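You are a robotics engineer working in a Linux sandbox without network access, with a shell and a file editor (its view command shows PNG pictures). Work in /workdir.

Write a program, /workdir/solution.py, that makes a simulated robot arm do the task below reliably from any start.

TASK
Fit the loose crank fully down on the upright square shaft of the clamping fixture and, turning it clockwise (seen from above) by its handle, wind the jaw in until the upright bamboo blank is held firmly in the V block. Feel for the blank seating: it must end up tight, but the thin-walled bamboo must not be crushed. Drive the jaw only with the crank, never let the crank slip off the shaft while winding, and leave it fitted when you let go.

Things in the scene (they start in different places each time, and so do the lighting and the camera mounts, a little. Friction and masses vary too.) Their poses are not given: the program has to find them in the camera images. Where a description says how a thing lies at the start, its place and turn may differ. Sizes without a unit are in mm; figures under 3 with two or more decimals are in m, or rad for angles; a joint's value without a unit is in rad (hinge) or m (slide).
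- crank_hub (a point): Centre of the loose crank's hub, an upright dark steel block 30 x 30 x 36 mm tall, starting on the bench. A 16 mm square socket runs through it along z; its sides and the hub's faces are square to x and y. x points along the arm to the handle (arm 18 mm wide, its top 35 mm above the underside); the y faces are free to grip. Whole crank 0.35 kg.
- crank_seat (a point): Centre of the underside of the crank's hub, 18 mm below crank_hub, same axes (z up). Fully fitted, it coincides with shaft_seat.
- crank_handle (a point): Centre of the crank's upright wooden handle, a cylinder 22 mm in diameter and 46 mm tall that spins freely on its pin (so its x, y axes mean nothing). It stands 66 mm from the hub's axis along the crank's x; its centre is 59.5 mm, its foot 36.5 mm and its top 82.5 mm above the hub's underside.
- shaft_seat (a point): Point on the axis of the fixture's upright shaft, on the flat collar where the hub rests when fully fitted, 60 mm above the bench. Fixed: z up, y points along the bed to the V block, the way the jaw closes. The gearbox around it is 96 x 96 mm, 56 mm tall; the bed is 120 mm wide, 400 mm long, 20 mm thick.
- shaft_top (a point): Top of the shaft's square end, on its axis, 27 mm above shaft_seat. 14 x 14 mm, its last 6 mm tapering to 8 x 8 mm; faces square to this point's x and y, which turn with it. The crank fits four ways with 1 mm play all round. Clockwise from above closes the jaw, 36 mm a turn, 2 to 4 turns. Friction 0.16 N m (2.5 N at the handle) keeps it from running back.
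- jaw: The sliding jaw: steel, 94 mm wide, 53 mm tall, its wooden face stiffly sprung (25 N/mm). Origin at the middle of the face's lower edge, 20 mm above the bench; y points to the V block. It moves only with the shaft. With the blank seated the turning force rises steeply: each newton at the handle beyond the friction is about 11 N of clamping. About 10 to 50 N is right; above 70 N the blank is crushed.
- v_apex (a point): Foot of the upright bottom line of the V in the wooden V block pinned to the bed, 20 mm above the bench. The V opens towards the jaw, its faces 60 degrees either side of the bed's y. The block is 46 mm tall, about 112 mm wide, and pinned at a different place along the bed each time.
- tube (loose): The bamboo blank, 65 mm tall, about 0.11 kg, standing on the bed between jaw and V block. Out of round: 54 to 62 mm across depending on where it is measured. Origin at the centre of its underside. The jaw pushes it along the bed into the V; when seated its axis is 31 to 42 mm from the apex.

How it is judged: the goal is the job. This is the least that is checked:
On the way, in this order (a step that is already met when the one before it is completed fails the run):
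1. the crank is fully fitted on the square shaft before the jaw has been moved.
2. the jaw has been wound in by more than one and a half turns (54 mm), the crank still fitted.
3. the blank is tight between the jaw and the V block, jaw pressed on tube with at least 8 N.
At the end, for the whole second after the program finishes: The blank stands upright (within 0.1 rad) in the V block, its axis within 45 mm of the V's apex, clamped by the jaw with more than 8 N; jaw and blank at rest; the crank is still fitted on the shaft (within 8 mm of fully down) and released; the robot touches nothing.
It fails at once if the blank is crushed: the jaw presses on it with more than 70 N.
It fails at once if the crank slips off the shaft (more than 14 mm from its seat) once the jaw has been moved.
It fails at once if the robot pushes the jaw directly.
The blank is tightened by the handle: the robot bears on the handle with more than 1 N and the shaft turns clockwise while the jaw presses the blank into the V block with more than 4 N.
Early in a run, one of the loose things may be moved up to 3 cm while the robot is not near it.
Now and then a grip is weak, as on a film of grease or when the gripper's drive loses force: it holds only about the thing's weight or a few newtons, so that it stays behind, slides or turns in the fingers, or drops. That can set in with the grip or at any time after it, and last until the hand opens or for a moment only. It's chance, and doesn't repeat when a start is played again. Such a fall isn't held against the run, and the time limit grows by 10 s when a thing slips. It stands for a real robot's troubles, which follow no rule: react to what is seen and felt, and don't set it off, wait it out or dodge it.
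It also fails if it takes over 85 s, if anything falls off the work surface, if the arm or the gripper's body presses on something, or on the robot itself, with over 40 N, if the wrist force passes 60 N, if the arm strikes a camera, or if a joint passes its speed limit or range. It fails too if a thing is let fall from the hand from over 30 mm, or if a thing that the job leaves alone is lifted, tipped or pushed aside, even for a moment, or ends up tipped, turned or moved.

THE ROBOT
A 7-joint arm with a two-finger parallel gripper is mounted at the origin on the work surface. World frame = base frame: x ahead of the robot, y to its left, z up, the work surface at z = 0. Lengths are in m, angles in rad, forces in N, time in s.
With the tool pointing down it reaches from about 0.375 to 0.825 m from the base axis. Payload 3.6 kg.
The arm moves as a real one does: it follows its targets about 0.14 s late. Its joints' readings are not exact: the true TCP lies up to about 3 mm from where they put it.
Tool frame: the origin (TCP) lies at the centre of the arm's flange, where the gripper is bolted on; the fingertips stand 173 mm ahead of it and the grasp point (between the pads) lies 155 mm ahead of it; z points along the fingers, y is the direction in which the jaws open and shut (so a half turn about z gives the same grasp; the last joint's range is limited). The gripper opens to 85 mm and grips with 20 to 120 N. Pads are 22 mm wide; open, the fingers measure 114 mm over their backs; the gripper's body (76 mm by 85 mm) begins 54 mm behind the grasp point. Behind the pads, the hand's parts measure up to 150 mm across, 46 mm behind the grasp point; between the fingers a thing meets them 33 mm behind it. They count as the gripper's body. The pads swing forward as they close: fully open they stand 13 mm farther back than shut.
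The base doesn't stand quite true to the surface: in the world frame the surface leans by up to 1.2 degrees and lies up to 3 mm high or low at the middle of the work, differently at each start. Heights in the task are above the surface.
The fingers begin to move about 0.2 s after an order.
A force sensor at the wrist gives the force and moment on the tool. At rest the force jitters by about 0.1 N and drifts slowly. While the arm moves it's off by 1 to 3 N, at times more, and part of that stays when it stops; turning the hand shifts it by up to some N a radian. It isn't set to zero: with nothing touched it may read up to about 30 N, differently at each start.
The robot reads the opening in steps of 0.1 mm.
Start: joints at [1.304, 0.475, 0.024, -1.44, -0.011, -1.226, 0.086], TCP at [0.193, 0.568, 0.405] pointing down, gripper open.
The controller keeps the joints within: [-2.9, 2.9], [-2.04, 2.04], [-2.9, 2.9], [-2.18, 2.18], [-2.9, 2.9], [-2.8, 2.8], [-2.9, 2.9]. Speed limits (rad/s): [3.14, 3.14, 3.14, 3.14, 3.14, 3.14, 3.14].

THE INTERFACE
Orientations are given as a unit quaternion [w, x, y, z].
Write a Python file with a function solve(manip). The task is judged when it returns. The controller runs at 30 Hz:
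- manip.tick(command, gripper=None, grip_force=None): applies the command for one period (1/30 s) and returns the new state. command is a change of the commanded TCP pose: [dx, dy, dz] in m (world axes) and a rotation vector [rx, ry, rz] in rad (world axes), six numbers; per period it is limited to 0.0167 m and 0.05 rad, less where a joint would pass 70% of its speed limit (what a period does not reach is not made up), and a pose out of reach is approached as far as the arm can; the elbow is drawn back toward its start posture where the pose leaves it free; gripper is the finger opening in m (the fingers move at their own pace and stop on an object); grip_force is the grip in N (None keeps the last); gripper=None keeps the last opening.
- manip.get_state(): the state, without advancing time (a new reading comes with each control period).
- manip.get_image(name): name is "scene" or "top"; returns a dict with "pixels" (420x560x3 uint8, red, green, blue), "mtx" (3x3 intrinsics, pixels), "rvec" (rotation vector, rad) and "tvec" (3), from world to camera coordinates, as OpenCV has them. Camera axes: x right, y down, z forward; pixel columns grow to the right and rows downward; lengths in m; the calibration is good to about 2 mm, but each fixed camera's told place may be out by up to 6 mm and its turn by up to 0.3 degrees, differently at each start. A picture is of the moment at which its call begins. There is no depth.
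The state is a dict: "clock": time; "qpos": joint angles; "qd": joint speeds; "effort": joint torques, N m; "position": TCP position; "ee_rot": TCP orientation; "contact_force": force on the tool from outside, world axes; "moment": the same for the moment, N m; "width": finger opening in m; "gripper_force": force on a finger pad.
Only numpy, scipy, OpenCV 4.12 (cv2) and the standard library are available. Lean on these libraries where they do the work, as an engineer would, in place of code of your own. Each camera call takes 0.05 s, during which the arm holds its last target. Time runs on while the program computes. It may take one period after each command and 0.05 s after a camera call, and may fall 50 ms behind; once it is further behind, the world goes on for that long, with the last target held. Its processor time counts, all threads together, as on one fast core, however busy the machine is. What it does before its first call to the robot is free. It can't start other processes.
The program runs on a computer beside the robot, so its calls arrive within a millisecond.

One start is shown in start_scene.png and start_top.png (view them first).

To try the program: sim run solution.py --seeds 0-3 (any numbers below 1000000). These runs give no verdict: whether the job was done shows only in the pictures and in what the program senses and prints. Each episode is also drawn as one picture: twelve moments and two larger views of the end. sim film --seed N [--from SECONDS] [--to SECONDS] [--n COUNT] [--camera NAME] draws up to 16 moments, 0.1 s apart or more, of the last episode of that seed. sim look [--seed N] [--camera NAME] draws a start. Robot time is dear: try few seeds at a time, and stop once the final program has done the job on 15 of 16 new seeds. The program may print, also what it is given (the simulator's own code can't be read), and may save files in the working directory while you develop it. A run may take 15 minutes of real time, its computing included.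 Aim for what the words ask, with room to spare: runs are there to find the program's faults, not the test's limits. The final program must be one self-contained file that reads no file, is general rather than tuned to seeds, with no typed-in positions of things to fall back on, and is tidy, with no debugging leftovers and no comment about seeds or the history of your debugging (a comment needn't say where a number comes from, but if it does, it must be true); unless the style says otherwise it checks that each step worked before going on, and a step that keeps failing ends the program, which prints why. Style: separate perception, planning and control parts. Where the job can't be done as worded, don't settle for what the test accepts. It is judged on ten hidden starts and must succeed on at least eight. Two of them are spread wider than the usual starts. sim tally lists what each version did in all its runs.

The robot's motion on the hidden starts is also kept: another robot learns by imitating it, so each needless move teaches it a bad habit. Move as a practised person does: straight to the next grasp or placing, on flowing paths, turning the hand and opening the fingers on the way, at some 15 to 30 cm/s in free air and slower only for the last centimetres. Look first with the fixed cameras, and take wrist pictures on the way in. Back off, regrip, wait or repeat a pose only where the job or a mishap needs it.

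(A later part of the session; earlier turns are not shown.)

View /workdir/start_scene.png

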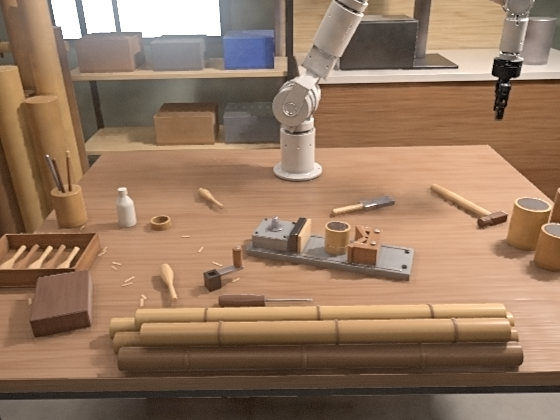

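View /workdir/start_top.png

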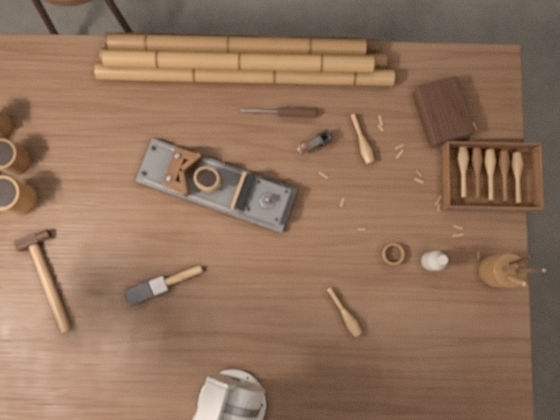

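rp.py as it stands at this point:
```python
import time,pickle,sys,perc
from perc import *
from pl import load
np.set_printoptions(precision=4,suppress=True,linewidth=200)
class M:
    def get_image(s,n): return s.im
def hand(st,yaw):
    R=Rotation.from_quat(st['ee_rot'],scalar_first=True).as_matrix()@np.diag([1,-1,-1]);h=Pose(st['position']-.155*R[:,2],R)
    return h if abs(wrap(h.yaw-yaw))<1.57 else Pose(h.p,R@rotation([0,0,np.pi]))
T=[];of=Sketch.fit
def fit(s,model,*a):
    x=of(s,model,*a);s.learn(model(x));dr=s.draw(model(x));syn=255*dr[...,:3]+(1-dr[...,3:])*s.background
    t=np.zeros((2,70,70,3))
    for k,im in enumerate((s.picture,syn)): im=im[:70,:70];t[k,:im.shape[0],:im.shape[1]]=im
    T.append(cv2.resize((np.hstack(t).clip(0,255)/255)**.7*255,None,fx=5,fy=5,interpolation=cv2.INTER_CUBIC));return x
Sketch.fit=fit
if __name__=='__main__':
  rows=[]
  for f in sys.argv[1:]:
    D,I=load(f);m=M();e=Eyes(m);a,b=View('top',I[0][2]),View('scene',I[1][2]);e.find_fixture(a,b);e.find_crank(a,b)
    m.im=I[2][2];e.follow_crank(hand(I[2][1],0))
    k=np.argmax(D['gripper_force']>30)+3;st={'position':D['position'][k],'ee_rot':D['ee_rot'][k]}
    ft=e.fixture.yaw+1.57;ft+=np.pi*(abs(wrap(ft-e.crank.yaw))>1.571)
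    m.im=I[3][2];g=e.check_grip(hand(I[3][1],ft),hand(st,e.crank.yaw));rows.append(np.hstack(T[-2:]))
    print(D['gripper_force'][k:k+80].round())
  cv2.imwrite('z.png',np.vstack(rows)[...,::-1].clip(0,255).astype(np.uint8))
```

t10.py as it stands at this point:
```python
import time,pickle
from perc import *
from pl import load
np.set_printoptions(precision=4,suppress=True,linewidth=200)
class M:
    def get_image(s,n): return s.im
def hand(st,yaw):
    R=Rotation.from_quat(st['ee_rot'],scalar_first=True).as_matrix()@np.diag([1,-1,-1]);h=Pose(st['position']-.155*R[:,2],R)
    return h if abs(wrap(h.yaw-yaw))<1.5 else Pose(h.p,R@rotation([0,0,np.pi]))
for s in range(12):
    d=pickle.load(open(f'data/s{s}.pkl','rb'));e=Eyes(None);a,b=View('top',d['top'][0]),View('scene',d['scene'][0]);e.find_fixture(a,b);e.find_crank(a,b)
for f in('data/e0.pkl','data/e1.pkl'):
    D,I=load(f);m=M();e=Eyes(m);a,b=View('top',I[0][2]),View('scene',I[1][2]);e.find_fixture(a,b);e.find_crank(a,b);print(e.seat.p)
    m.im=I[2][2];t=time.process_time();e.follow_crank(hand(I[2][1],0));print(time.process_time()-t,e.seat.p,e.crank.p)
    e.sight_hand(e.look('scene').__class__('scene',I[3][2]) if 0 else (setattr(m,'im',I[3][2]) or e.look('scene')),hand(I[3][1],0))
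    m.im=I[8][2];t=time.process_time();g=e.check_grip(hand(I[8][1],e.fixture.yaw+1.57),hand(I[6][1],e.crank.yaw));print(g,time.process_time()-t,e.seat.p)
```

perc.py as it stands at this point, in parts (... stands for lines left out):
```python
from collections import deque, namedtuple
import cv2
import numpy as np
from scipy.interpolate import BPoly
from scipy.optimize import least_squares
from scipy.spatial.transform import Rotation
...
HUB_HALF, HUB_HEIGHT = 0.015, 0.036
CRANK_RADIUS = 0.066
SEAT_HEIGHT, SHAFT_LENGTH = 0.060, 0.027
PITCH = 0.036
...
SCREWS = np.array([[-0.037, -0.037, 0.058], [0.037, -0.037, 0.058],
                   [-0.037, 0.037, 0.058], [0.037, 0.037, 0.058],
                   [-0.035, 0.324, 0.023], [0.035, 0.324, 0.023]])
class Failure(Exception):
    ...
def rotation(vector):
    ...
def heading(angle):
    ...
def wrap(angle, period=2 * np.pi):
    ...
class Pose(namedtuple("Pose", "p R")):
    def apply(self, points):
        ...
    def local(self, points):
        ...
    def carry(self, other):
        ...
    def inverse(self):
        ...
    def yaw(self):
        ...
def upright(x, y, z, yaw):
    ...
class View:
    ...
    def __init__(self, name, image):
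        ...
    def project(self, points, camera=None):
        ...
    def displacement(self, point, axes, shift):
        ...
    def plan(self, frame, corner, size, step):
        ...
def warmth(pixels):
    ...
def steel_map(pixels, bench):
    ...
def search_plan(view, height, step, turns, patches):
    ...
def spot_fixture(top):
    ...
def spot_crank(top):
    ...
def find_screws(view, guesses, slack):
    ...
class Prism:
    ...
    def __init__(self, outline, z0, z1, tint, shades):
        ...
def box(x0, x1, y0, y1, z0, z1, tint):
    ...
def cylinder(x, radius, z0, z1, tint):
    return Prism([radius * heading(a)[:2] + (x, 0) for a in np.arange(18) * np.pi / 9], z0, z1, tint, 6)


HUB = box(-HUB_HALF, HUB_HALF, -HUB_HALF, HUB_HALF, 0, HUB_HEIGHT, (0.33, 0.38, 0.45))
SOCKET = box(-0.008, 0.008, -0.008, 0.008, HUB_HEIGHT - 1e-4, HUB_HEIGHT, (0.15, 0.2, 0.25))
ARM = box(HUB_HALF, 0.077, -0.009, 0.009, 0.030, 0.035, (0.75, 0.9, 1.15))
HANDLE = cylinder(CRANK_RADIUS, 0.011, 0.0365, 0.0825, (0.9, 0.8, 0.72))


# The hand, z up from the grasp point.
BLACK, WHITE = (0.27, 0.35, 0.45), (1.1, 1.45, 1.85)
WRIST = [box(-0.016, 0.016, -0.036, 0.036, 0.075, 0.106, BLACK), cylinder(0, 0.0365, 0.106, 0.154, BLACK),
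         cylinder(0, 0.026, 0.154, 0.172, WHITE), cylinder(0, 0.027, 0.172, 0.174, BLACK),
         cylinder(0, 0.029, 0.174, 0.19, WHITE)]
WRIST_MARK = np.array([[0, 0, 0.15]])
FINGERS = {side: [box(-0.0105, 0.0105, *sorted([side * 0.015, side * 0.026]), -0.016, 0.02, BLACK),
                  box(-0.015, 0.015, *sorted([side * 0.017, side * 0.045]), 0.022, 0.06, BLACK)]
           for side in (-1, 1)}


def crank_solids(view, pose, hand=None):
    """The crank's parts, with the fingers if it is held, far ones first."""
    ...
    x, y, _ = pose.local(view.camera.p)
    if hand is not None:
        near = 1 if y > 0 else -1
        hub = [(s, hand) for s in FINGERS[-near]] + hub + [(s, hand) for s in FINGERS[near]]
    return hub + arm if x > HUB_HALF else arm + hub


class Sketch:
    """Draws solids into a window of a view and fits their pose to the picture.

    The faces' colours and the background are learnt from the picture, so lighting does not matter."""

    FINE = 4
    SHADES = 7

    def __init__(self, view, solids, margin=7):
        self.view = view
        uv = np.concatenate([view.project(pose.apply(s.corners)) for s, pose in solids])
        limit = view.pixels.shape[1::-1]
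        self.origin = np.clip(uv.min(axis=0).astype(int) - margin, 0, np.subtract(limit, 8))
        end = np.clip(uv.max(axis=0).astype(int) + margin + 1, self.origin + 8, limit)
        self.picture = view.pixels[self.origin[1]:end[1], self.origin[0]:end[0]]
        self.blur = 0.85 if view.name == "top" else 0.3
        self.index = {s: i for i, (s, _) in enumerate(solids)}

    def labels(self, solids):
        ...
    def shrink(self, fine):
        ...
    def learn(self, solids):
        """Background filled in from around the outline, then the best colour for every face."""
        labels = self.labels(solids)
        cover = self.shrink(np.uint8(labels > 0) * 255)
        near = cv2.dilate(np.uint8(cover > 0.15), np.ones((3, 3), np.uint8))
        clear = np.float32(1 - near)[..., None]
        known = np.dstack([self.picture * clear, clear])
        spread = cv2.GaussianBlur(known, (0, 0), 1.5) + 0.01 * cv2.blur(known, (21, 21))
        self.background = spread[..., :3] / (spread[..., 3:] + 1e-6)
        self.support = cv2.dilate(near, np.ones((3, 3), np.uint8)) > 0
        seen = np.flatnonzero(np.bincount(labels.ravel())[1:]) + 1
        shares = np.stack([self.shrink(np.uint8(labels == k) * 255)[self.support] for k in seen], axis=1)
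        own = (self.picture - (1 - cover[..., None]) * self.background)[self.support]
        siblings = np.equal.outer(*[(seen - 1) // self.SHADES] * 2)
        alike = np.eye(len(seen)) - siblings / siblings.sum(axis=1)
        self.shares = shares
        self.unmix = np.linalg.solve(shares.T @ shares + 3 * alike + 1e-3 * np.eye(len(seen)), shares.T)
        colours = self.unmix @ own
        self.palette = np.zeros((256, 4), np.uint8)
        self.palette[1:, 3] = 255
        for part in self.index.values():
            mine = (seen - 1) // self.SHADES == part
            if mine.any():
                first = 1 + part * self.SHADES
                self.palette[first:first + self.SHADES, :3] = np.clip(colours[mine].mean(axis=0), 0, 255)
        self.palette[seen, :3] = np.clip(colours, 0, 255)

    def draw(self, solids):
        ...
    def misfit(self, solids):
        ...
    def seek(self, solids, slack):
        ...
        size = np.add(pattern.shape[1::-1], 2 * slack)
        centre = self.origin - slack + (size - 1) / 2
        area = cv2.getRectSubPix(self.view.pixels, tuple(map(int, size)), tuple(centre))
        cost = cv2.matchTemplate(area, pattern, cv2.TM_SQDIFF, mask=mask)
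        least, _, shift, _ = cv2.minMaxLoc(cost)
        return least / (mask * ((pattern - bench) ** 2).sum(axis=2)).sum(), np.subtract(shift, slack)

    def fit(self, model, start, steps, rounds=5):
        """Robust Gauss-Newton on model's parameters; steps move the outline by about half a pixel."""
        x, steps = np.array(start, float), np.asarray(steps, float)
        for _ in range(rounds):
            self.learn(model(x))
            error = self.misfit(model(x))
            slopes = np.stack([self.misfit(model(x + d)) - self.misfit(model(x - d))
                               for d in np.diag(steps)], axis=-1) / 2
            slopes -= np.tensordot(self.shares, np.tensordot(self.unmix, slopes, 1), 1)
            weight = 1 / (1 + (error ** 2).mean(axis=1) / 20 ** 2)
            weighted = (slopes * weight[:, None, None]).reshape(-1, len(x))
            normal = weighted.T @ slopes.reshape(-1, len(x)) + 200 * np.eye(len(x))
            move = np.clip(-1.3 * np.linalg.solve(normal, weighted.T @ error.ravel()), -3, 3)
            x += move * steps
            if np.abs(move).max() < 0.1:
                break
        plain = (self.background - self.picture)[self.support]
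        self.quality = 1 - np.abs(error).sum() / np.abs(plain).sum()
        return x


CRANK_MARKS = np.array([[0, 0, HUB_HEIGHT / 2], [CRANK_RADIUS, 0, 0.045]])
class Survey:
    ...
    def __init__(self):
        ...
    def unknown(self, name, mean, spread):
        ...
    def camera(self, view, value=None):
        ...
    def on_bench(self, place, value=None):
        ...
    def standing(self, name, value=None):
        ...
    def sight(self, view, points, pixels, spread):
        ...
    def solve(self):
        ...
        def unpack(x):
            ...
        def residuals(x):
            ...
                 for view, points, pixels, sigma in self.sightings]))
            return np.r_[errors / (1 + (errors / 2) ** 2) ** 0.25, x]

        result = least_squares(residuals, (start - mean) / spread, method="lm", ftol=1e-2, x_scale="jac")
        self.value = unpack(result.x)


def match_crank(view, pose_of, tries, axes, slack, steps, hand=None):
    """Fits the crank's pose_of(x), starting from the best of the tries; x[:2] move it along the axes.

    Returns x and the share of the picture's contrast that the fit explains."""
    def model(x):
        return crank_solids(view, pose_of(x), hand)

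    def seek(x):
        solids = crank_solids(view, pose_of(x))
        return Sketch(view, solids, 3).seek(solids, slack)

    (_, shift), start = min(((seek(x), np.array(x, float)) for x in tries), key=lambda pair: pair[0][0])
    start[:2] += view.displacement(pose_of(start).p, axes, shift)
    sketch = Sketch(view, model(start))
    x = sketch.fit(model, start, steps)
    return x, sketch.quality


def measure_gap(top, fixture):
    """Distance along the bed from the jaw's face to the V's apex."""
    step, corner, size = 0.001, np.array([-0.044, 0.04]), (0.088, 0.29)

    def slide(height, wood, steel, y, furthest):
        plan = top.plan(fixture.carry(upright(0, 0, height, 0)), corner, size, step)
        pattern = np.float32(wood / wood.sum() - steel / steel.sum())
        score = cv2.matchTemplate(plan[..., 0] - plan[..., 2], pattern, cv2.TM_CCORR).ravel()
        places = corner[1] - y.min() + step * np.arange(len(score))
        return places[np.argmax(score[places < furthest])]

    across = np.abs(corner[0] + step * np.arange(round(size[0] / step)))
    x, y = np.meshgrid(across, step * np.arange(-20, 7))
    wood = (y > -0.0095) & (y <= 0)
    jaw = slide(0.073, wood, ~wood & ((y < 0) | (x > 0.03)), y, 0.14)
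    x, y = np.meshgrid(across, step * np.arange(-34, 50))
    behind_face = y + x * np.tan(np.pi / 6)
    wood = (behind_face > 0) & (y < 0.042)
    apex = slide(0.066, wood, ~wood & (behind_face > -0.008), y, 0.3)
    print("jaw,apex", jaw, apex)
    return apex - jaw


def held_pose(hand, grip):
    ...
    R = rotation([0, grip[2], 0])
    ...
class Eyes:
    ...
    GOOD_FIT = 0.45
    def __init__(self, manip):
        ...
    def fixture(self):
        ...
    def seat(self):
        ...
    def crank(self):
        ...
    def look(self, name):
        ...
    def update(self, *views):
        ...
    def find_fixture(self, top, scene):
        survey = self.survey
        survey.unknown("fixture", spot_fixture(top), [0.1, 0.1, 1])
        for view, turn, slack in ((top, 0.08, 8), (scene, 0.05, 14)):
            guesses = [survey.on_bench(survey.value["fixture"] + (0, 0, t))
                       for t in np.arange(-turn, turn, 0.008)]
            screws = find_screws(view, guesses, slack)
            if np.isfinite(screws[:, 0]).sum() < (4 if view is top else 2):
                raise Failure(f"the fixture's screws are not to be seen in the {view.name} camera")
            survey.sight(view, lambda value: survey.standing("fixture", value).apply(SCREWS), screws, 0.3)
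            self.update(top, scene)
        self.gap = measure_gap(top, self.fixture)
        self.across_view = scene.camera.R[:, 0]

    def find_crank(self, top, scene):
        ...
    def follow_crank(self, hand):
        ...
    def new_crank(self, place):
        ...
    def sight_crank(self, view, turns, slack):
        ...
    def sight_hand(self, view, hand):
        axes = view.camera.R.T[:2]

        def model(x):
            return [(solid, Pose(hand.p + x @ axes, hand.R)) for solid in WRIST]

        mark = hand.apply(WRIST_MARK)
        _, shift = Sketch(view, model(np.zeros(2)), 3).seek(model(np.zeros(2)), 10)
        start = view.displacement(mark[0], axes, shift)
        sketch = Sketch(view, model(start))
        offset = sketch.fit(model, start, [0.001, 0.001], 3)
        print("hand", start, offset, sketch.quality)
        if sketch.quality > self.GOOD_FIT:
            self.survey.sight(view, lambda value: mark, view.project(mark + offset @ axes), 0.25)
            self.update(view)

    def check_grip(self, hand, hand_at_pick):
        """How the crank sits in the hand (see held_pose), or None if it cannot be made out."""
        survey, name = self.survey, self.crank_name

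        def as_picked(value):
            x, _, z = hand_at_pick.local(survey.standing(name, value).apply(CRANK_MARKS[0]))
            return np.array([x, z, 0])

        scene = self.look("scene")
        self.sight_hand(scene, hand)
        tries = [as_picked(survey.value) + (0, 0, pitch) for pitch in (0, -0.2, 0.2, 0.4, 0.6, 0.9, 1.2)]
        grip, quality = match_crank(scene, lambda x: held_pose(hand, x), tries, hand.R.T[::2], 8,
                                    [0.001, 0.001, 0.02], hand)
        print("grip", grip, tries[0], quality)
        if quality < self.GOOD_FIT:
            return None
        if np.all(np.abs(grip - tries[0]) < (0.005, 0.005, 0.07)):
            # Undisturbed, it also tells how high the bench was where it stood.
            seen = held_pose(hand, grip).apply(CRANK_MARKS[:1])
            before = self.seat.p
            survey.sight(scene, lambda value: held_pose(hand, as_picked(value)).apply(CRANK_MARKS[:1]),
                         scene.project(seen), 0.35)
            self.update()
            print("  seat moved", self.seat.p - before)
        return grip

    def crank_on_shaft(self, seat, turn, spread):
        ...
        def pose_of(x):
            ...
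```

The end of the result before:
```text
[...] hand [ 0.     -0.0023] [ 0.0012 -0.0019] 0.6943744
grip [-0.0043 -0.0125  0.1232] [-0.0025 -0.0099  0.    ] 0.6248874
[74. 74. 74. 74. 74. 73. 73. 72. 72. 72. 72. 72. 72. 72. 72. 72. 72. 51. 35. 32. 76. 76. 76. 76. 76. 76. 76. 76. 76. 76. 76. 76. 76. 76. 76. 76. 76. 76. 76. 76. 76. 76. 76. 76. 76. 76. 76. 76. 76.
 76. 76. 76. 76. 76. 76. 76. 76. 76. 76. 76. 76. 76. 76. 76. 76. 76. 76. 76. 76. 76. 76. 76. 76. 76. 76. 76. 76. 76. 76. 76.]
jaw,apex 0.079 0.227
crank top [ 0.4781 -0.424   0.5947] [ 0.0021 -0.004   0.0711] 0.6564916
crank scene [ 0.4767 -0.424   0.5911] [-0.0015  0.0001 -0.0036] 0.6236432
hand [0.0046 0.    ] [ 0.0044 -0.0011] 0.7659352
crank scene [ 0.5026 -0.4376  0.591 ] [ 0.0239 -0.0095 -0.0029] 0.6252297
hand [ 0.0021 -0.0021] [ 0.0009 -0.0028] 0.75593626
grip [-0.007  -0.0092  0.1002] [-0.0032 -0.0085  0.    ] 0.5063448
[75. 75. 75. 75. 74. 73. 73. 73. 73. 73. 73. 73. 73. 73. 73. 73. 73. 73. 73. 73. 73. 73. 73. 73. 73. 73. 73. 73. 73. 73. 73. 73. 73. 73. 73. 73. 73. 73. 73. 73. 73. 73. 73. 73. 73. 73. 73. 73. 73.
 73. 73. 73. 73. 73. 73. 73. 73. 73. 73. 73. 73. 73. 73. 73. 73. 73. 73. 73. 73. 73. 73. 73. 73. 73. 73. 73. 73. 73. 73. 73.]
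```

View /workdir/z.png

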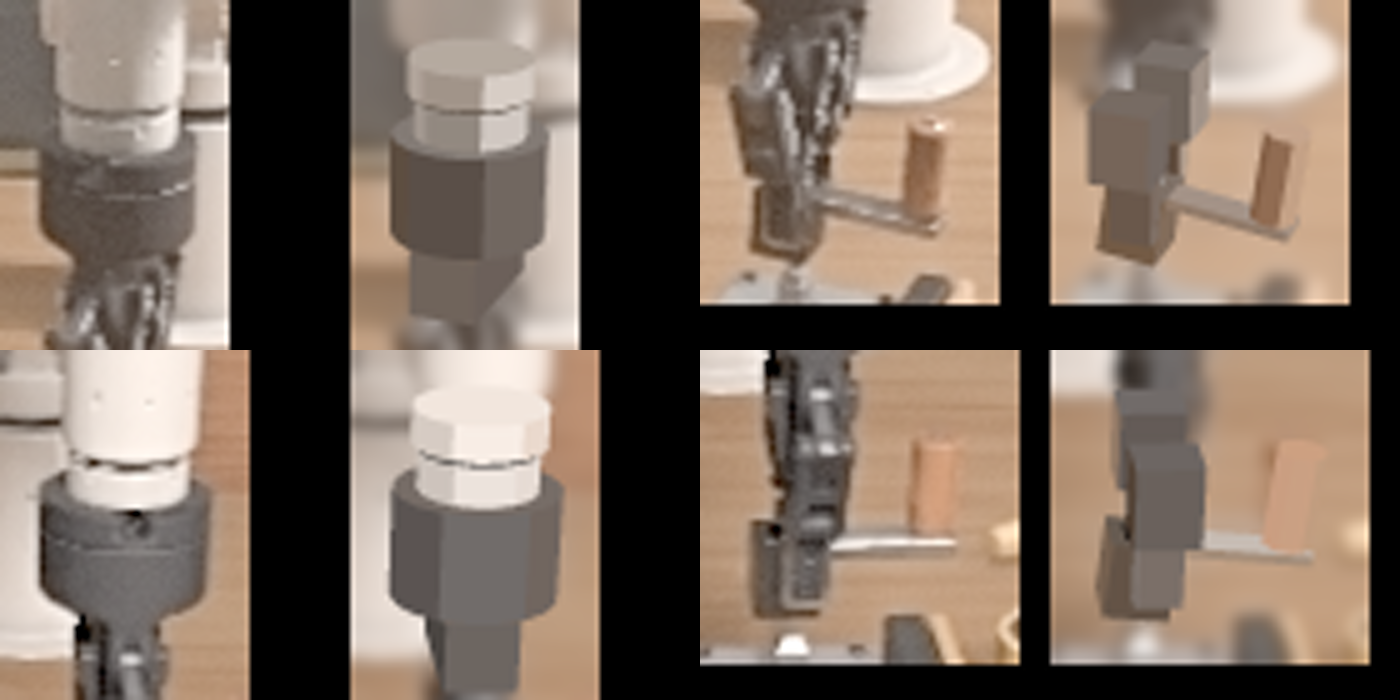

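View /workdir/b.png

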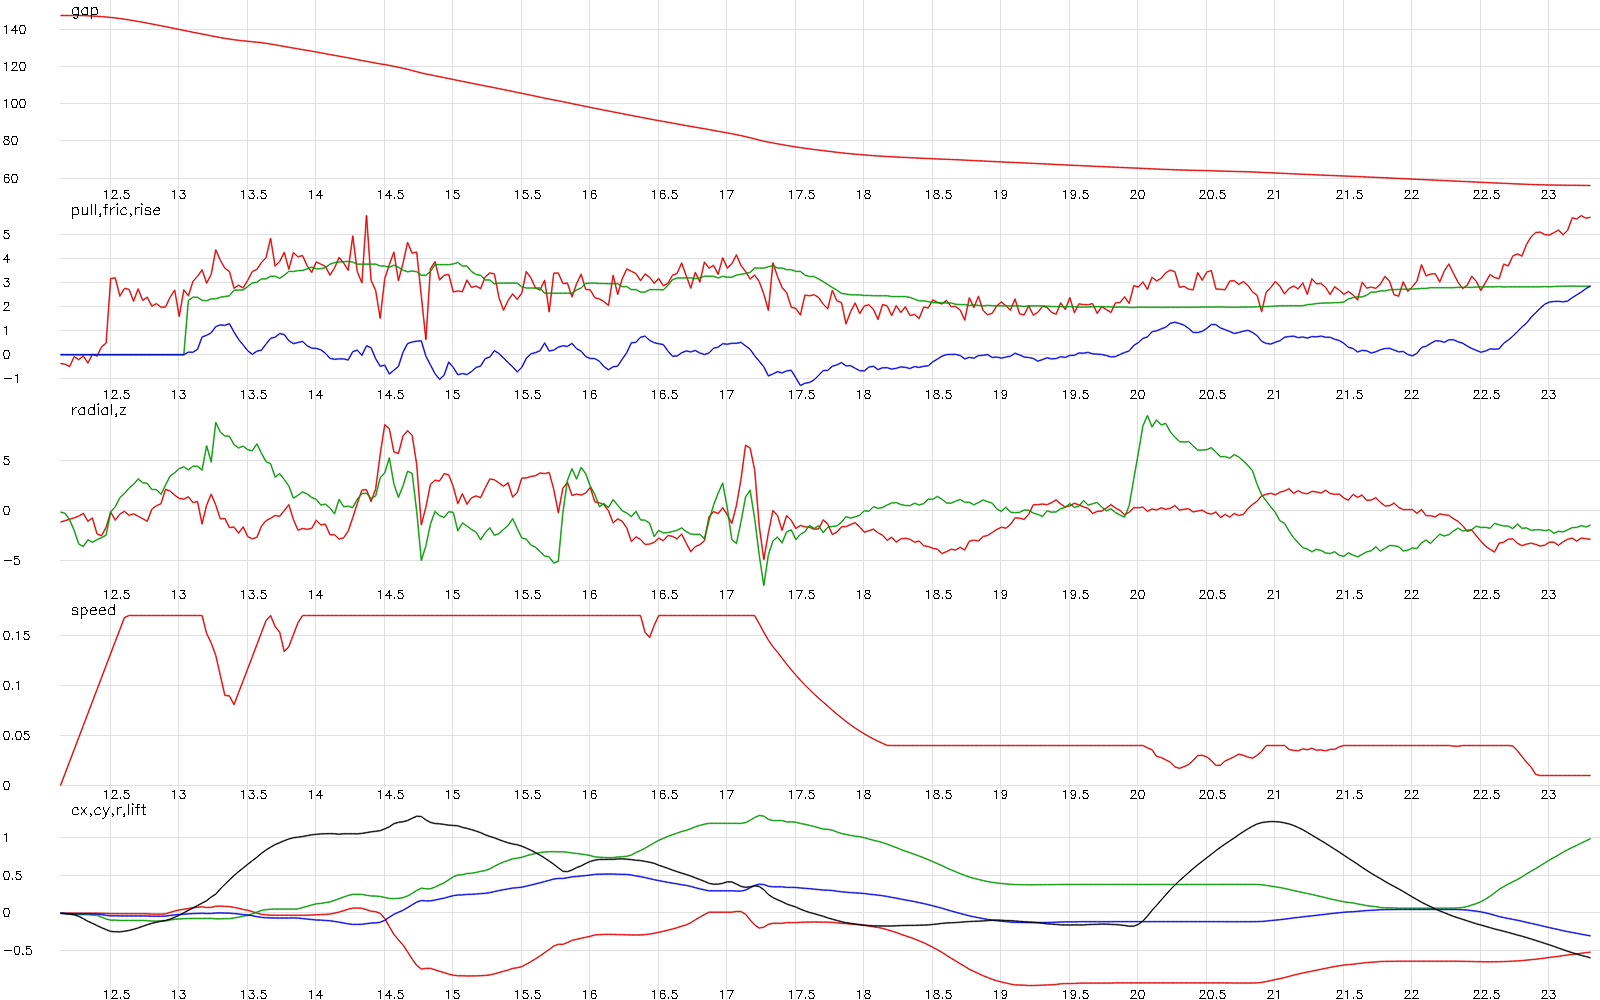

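```bash
cd /workdir; cat > t12.py <<'E'
from rp import *
rows=[]
for f in ('data/a_306813.pkl','data/a_7f53a3.pkl'):
    D,I=load(f);m=M();e=Eyes(m);a,b=View('top',I[0][2]),View('scene',I[1][2]);e.find_fixture(a,b);e.find_crank(a,b)
    m.im=I[2][2];e.follow_crank(hand(I[2][1],0))
    ft=e.fixture.yaw+1.57
    m.im=I[3][2];h=hand(I[3][1],ft);v=e.look('scene');e.sight_hand(v,h)
    model=lambda x:crank_solids(v,held_pose(h,x),h)
    for p in (-.2,0,.2):
        so=crank_solids(v,held_pose(h,[-.003,-.009,p]));print(p,Sketch(v,so,3).seek(so,8))
    for x in ([-.003,-.009,0],[-.003,-.009,.2],[-.003,-.009,-.1]):
        sk=Sketch(v,model(x))
        for i in range(4):
            x=sk.fit(model,x,[.001,.001,.02],4);print(x,sk.quality)
        rows.append(T[-1])
cv2.imwrite('z.png',np.hstack([np.vstack(rows[:3]),np.vstack(rows[3:])])[...,::-1].clip(0,255).astype(np.uint8))
E
python3 t12.py | grep -v '^crank\|^hand\|^jaw'
```

View /workdir/z.png

```text
-0.2 (np.float32(0.79860735), array([-1,  6]))
0 (np.float32(0.4900774), array([-1,  2]))
0.2 (np.float32(0.4508913), array([-1,  1]))
[-0.0035 -0.0105  0.0045] 0.5705836
[-0.0035 -0.011  -0.0001] 0.57357895
[-0.0035 -0.0111 -0.0009] 0.57381237
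[-0.0035 -0.0112 -0.0019] 0.5738994
[-0.0039 -0.012   0.1311] 0.6205467
[-0.0043 -0.0126  0.1111] 0.6320497
[-0.0043 -0.0126  0.1099] 0.6308987
[-0.0044 -0.0127  0.1089] 0.63070804
[-0.0032 -0.0095 -0.0771] 0.51548773
[-0.0032 -0.0099 -0.0604] 0.5298439
[-0.0037 -0.0108 -0.021 ] 0.5519986
[-0.0035 -0.0113 -0.0021] 0.5743717
-0.2 (np.float32(0.4560752), array([-2,  0]))
0 (np.float32(0.40255153), array([-2,  1]))
0.2 (np.float32(0.39230707), array([-2,  1]))
[-0.007  -0.0082 -0.035 ] 0.53892285
[-0.0079 -0.008  -0.0313] 0.5512202
[-0.0079 -0.008  -0.031 ] 0.5518386
[-0.0079 -0.008  -0.0308] 0.5517229
[-0.0055 -0.008   0.1382] 0.50019
[-0.0066 -0.0091  0.0803] 0.5209692
[-0.0074 -0.0094  0.0536] 0.5212285
[-0.0085 -0.0097  0.0308] 0.5290148
[-0.0073 -0.0083 -0.0387] 0.5476022
[-0.008  -0.008  -0.0313] 0.55283237
[-0.0081 -0.008  -0.0307] 0.55225646
[-0.0081 -0.008  -0.0306] 0.5523131
```

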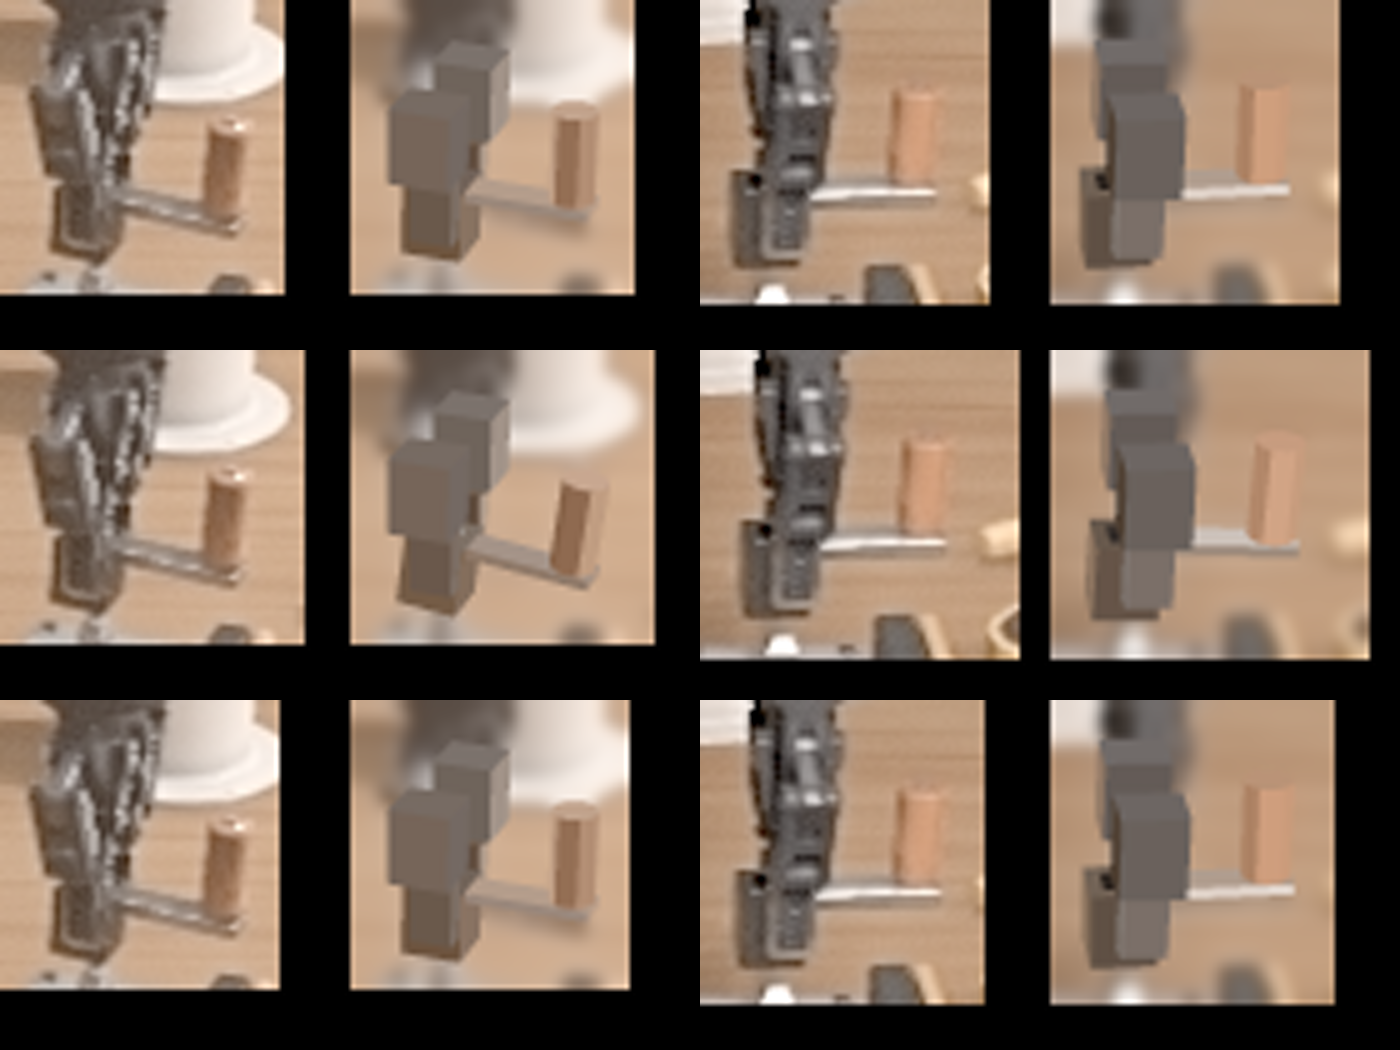

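```bash
cd /workdir; python3 - <<'E'
s=open('perc.py').read()
s=s.replace('''    def __init__(self, view, solids, margin=7):
        self.view = view
''','''    def __init__(self, view, solids, margin=7, backdrop=None):
        self.view = view
''')
s=s.replace('''        self.picture = view.pixels[self.origin[1]:end[1], self.origin[0]:end[0]]
''','''        window = np.s_[self.origin[1]:end[1], self.origin[0]:end[0]]
        self.picture = view.pixels[window]
        self.backdrop = None if backdrop is None else backdrop.pixels[window]
''')
s=s.replace('''        known = np.dstack([self.picture * clear, clear])
        spread = cv2.GaussianBlur(known, (0, 0), 1.5) + 0.01 * cv2.blur(known, (21, 21))
        self.background = spread[..., :3] / (spread[..., 3:] + 1e-6)
        self.support = cv2.dilate(near, np.ones((3, 3), np.uint8)) > 0
''','''        if self.backdrop is None:
            self.background = fill_in(self.picture, clear, 1.5)
        else:
            shading = (self.picture + 5) / (self.backdrop + 5)
            unchanged = (np.ptp(shading, axis=2) < 0.12) & (np.abs(shading[..., 0] - 0.9) < 0.3)
            self.background = self.backdrop * fill_in(shading, clear * unchanged[..., None] + 1e-4, 4)
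        self.support = cv2.dilate(near, np.ones((3, 3), np.uint8)) > 0
''')
s=s.replace('''class Sketch:''','''def fill_in(values, weights, reach):
    known = np.float32(np.dstack([values * weights, weights]))
    spread = cv2.GaussianBlur(known, (0, 0), reach) + 0.01 * cv2.blur(known, (21, 21))
    return spread[..., :3] / (spread[..., 3:] + 1e-6)


class Sketch:''')
s=s.replace('''        plain = (self.background - self.picture)[self.support]
''','''        plain = (self.background - self.picture)[self.support]
        self.gain = np.abs(plain).sum() - np.abs(error).sum()
''')
s=s.replace('''                  box(-0.015, 0.015, *sorted([side * 0.017, side * 0.045]), 0.022, 0.06, BLACK)]''','''                  box(-0.0115, 0.0115, *sorted([side * 0.016, side * 0.04]), 0.022, 0.034, BLACK),
                  box(-0.014, 0.014, *sorted([side * 0.015, side * 0.05]), 0.034, 0.055, BLACK)]''')
a=s.index('def match_crank');b=s.index('def measure_gap')
s=s[:a]+'''def match_crank(view, pose_of, tries, axes, slack, steps, hand=None, backdrop=None, finalists=1):
    """Fits the crank's pose_of(x), starting from the best of the tries; x[:2] move it along the axes.

    Returns x and the share of the picture's contrast that the fit explains."""
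    def model(x):
        return crank_solids(view, pose_of(x), hand)

    def seek(x):
        solids = crank_solids(view, pose_of(x))
        mismatch, shift = Sketch(view, solids, 3).seek(solids, slack)
        return mismatch, np.r_[x[:2] + view.displacement(pose_of(x).p, axes, shift), x[2:]]

    def refine(start):
        sketch = Sketch(view, model(start), backdrop=backdrop)
        x = sketch.fit(model, start, steps, 6)
        print("      ", start, x, sketch.quality, sketch.gain)
        return x, sketch.quality

    ranked = sorted((seek(np.array(x, float)) for x in tries), key=lambda found: found[0])
    return max((refine(start) for _, start in ranked[:finalists]), key=lambda fit: fit[1])


'''+s[b:]
s=s.replace("(0, -0.2, 0.2, 0.4, 0.6, 0.9, 1.2)","(0, -0.15, 0.15, 0.3, 0.5, 0.7, 0.9, 1.2)").replace("[0.001, 0.001, 0.02], hand)","[0.001, 0.001, 0.02], hand, self.backdrop, 2)")
s=s.replace("        self.across_view = scene","        self.backdrop = scene\n        self.across_view = scene")
open('perc.py','w').write(s)
E
sed -i 's/Sketch(v,model(x))/Sketch(v,model(x),backdrop=e.backdrop)/; s/range(4)/range(3)/' t12.py
python3 t12.py | grep -v '^crank\|^hand\|^jaw'; python3 rp.py data/a_306813.pkl data/a_7f53a3.pkl | cut -c1-150
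```

View /workdir/z.png

```text
       [ 0.5614 -0.3453  1.8326] [ 0.5631 -0.3426  1.8272] 0.6079266 24506.959
       [ 0.5676 -0.3417  1.8272] [ 0.5661 -0.3425  1.8227] 0.7547866 62433.867
       [ 0.5707 -0.3608  1.8271] [ 0.5691 -0.3615  1.8305] 0.7622311 65288.656
-0.2 (np.float32(0.7979456), array([-1,  6]))
0 (np.float32(0.48978755), array([-1,  2]))
0.2 (np.float32(0.45065346), array([-1,  1]))
[-0.0035 -0.01    0.0107] 0.5273857
[-0.0038 -0.0117  0.0193] 0.54412854
[-0.0044 -0.0126  0.0561] 0.574863
[-0.0039 -0.012   0.1279] 0.6011486
[-0.0042 -0.0125  0.1081] 0.6119422
[-0.0042 -0.0126  0.1066] 0.6123748
[-0.0031 -0.0098 -0.0819] 0.485753
[-0.0032 -0.01   -0.0632] 0.49644297
[-0.0037 -0.0107 -0.0261] 0.5177787
       [ 0.4759 -0.4226  0.5236] [ 0.4781 -0.424   0.5947] 0.6564916 28204.082
       [ 0.4781 -0.424   0.5947] [ 0.4767 -0.424   0.5911] 0.6236432 31516.688
       [ 0.5053 -0.4371  0.594 ] [ 0.5026 -0.4376  0.591 ] 0.6252297 30512.219
-0.2 (np.float32(0.4560752), array([-2,  0]))
0 (np.float32(0.40255153), array([-2,  1]))
0.2 (np.float32(0.39230707), array([-2,  1]))
[-0.0075 -0.0084 -0.0389] 0.5885973
[-0.0079 -0.0082 -0.0332] 0.5928706
[-0.008  -0.0082 -0.0334] 0.59403336
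[-0.0055 -0.0086  0.1295] 0.53569436
[-0.0069 -0.0095  0.0725] 0.551311
[-0.0079 -0.01    0.0341] 0.56485116
[-0.0071 -0.0086 -0.0462] 0.5859355
[-0.0079 -0.0082 -0.0338] 0.592209
[-0.0079 -0.0082 -0.0338] 0.59381664
jaw,apex 0.079 0.24800000000000003
       [ 0.5614 -0.3453  1.8326] [ 0.5631 -0.3426  1.8272] 0.6079266 24506.959
crank top [ 0.5631 -0.3426  1.8272] [-0.0009  0.0054 -0.0054] 0.6079266
       [ 0.5676 -0.3417  1.8272] [ 0.5661 -0.3425  1.8227] 0.7547866 62433.867
crank scene [ 0.5661 -0.3425  1.8227] [ 0.003   0.0001 -0.0045] 0.7547866
hand [ 0.0022 -0.0022] [ 0.0022 -0.0026] 0.6374765
       [ 0.5707 -0.3608  1.8271] [ 0.5691 -0.3615  1.8305] 0.7622311 65288.656
crank scene [ 0.5691 -0.3615  1.8305] [ 0.0036 -0.0168  0.0034] 0.7622311
hand [ 0.     -0.0023] [ 0.0012 -0.0019] 0.6942176
       [-0.005  -0.0132  0.15  ] [-0.0043 -0.0126  0.1072] 0.6121382 124113.34
       [-0.005 -0.016  0.   ] [-0.0056 -0.0142  0.0695] 0.5978695 121527.016
grip [-0.0043 -0.0126  0.1072] [-0.0025 -0.01    0.    ] 0.6121382
[74. 74. 74. 74. 74. 73. 73. 72. 72. 72. 72. 72. 72. 72. 72. 72. 72. 51. 35. 32. 76. 76. 76. 76. 76. 76. 76. 76. 76. 76. 76. 76. 76. 76. 76. 76. 76. 7
 76. 76. 76. 76. 76. 76. 76. 76. 76. 76. 76. 76. 76. 76. 76. 76. 76. 76. 76. 76. 76. 76. 76. 76. 76. 76. 76. 76. 76. 76. 76.]
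jaw,apex 0.079 0.227
       [ 0.4759 -0.4226  0.5236] [ 0.4781 -0.424   0.5947] 0.6564916 28204.082
crank top [ 0.4781 -0.424   0.5947] [ 0.0021 -0.004   0.0711] 0.6564916
       [ 0.4781 -0.424   0.5947] [ 0.4767 -0.424   0.5911] 0.6236432 31516.688
crank scene [ 0.4767 -0.424   0.5911] [-0.0015  0.0001 -0.0036] 0.6236432
hand [0.0046 0.    ] [ 0.0044 -0.0011] 0.7659352
       [ 0.5053 -0.4371  0.594 ] [ 0.5026 -0.4376  0.591 ] 0.6252297 30512.219
crank scene [ 0.5026 -0.4376  0.591 ] [ 0.0239 -0.0095 -0.0029] 0.6252297
hand [ 0.0021 -0.0021] [ 0.0009 -0.0028] 0.75593626
       [-0.0077 -0.011   0.3   ] [-0.007  -0.0098  0.1346] 0.5285132 93536.78
       [-0.0077 -0.011   0.15  ] [-0.0081 -0.0099  0.0505] 0.559877 100389.72
grip [-0.0081 -0.0099  0.0505] [-0.0032 -0.0085  0.    ] 0.559877
  seat moved [-0.0023  0.0001 -0.0012]
[75. 75. 75. 75. 74. 73. 73. 73. 73. 73. 73. 73. 73. 73. 73. 73. 73. 73. 73. 73. 73. 73. 73. 73. 73. 73. 73. 73. 73. 73. 73. 73. 73. 73. 73. 73. 73. 7
 73. 73. 73. 73. 73. 73. 73. 73. 73. 73. 73. 73. 73. 73. 73. 73. 73. 73. 73. 73. 73. 73. 73. 73. 73. 73. 73. 73. 73. 73. 73.]
```

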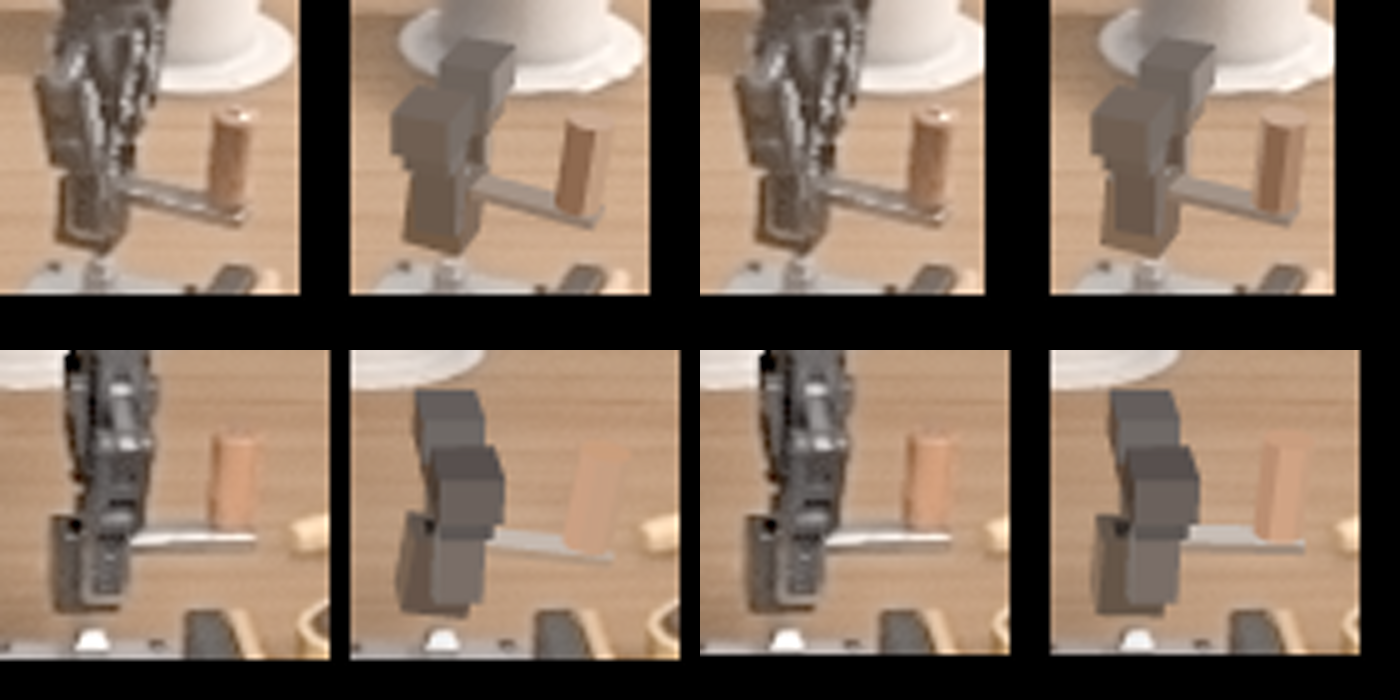

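```bash
cd /workdir; python3 - <<'E'
s=open('perc.py').read()
s=s.replace('''        window = np.s_[self.origin[1]:end[1], self.origin[0]:end[0]]
        self.picture = view.pixels[window]
        self.backdrop = None if backdrop is None else backdrop.pixels[window]
        self.blur = 0.85 if view.name == "top" else 0.3
        self.index = {s: i for i, (s, _) in enumerate(solids)}
''','''        window = np.s_[self.origin[1]:end[1], self.origin[0]:end[0]]
        self.sharp = [None if v is None else v.pixels[window] for v in (view, backdrop)]
        self.index = {s: i for i, (s, _) in enumerate(solids)}
        self.soften(0.1)

    def soften(self, pixels):
        """Blurs picture and drawing alike, which lets a fit start from further away."""
        self.picture, self.backdrop = (None if p is None else cv2.GaussianBlur(p, (0, 0), pixels)
                                       for p in self.sharp)
        self.blur = np.hypot(pixels, 0.85 if self.view.name == "top" else 0.3)
''')
s=s.replace("def fit(self, model, start, steps, rounds=5):","def fit(self, model, start, steps, blurs=(1.5, 1.5, 1.0, 1.0, 0.6, 0.6)):")
s=s.replace('''        for _ in range(rounds):
''','''        for blur in blurs:
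            self.soften(blur)
''').replace('''            if np.abs(move).max() < 0.1:
                break
''','').replace("-1.3 * np","-1.2 * np").replace("error.ravel()), -3, 3)","error.ravel()), -4, 4)")
s=s.replace("sketch.fit(model, start, steps, 6)","sketch.fit(model, start, steps)").replace("[0.001, 0.001], 3)","[0.001, 0.001], (1.0, 0.6, 0.6))")
open('perc.py','w').write(s)
E
sed -i 's/range(3)/range(2)/; s/.02\],4)/.02])/' t12.py
python3 t12.py | grep -v '^crank\|^hand\|^jaw'; python3 t10.py | grep -v '^jaw\|^   '
```

```text
       [ 0.5614 -0.3453  1.8326] [ 0.5631 -0.3429  1.8088] 0.64285237 25349.678
       [ 0.5676 -0.3421  1.8088] [ 0.5661 -0.3426  1.8319] 0.81305724 64333.85
       [ 0.5708 -0.3609  1.8144] [ 0.5696 -0.3614  1.8328] 0.8188946 68233.08
-0.2 (np.float32(0.7973037), array([-1,  6]))
0 (np.float32(0.48746), array([-1,  2]))
0.2 (np.float32(0.45157483), array([-1,  1]))
[-0.0042 -0.0123  0.0987] 0.6585876
[-0.0042 -0.0122  0.0988] 0.658615
[-0.0042 -0.0122  0.0987] 0.658754
[-0.0042 -0.0123  0.0984] 0.65832853
[-0.0053 -0.0124  0.0378] 0.61423534
[-0.0042 -0.0122  0.0988] 0.65849876
       [ 0.4759 -0.4226  0.5236] [ 0.4781 -0.424   0.5927] 0.6856556 29456.484
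       [ 0.4781 -0.424   0.5927] [ 0.4764 -0.4239  0.6041] 0.72446597 35435.113
       [ 0.5053 -0.4367  0.5999] [ 0.5017 -0.4378  0.6058] 0.73030883 35023.39
-0.2 (np.float32(0.4576574), array([-2,  0]))
0 (np.float32(0.4064817), array([-2,  1]))
0.2 (np.float32(0.39561898), array([-1,  1]))
[-0.0072 -0.0087 -0.0357] 0.6381708
[-0.0072 -0.0087 -0.0349] 0.6381637
[-0.0087 -0.0105  0.0269] 0.62351346
[-0.007  -0.0088 -0.0388] 0.6375936
[-0.007  -0.0088 -0.0393] 0.638878
[-0.007  -0.0088 -0.0393] 0.63776755
crank top [ 0.5632 -0.3429  1.8123] [-0.0008  0.0051 -0.0203] 0.6427134
crank scene [ 0.5661 -0.3426  1.8322] [0.0029 0.0003 0.0199] 0.8122072
crank top [ 0.478  -0.4239  0.5922] [ 0.002  -0.0039  0.0686] 0.68728155
crank scene [ 0.4761 -0.424   0.6032] [-0.0019 -0.      0.0111] 0.7256381
crank top [ 0.4834 -0.3229  0.9983] [-0.0006  0.0011 -0.0489] 0.6627097
crank scene [ 0.4843 -0.3203  0.9655] [ 0.0009  0.0026 -0.0329] 0.762233
crank top [ 0.5574 -0.3536  2.8018] [ 0.0014 -0.0016 -0.078 ] 0.7412684
crank scene [ 0.5569 -0.3533  2.8203] [-0.0005  0.0003  0.0185] 0.804262
crank top [ 0.6    -0.337   0.8168] [ 0.     -0.001   0.0314] 0.7113278
crank scene [ 0.6008 -0.3361  0.7766] [ 0.0008  0.0009 -0.0402] 0.7488797
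crank top [ 0.4339 -0.1846 -0.0319] [ 0.0019  0.0034 -0.0319] 0.7444737
crank scene [ 0.4344 -0.1877  0.0038] [ 0.0005 -0.0031  0.0357] 0.67875004
crank top [ 0.6038 -0.31    3.339 ] [-0.0002 -0.002  -0.0643] 0.7772435
crank scene [ 0.6048 -0.3096  3.3611] [0.001  0.0004 0.0221] 0.8054116
crank top [ 0.4588 -0.3666  3.1983] [0.0028 0.0014 0.0567] 0.73873496
crank scene [ 0.4577 -0.3672  3.1982] [-0.0011 -0.0006 -0.0001] 0.7827811
crank top [ 0.5016 -0.348   2.1132] [0.0016 0.     0.0188] 0.6807414
crank scene [ 0.5008 -0.3453  2.0947] [-0.0008  0.0027 -0.0184] 0.8077047
crank top [ 0.385  -0.3533  3.4782] [0.001  0.0027 0.0748] 0.7883517
crank scene [ 0.3843 -0.3531  3.5062] [-0.0007  0.0002  0.028 ] 0.82353395
crank top [ 0.4057 -0.3485  5.8127] [-0.0023 -0.0005  0.0531] 0.71112114
crank scene [ 0.4054 -0.3502  5.7663] [-0.0003 -0.0017 -0.0463] 0.758206
crank top [ 0.5261 -0.453   1.8214] [ 0.0021  0.003  -0.0112] 0.71281576
crank scene [ 0.5248 -0.4529  1.7788] [-0.0012  0.0001 -0.0426] 0.76297736
crank top [ 0.5631 -0.3429  1.8088] [-0.0009  0.0051 -0.0238] 0.64285237
crank scene [ 0.5661 -0.3426  1.8319] [0.003  0.0003 0.0231] 0.81305724
[ 0.4854 -0.0533  0.0637]
hand [ 0.0022 -0.0022] [ 0.0019 -0.0028] 0.69203275
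crank scene [ 0.5696 -0.3611  1.8354] [ 0.004  -0.0165  0.021 ] 0.8219228
0.31946037500000024 [ 0.4871 -0.0548  0.0616] [ 0.5696 -0.3611 -0.0021]
hand [0. 0.] [ 0.0001 -0.0001] 0.7010062
hand [ 0.0023 -0.0023] [ 0.0021 -0.0015] 0.72727084
grip [-0.0202 -0.0155  0.0236] [-0.0201 -0.0153  0.    ] 0.7037824
  seat moved [-0.0001 -0.     -0.0001]
[-0.0202 -0.0155  0.0236] 0.6064547129999998 [ 0.485  -0.0564  0.06  ]
crank top [ 0.4781 -0.424   0.5927] [ 0.0021 -0.004   0.0691] 0.6856556
crank scene [ 0.4764 -0.4239  0.6041] [-0.0016  0.0001  0.0113] 0.72446597
[0.5799 0.0078 0.0588]
hand [ 0.0046 -0.0023] [ 0.0042 -0.0017] 0.8148804
crank scene [ 0.5017 -0.4379  0.6063] [ 0.023  -0.0102  0.0064] 0.7297108
0.3020040020000003 [0.581  0.0044 0.0576] [ 0.5016 -0.4379 -0.0017]
hand [0. 0.] [ 0.0001 -0.0002] 0.8162517
hand [ 0.0021 -0.0021] [ 0.0005 -0.0026] 0.8027376
grip [0.0048 0.0079 0.0356] [ 0.0108 -0.0102  0.    ] 0.47563857
[0.0048 0.0079 0.0356] 0.5747861060000012 [0.5817 0.0032 0.056 ]
```

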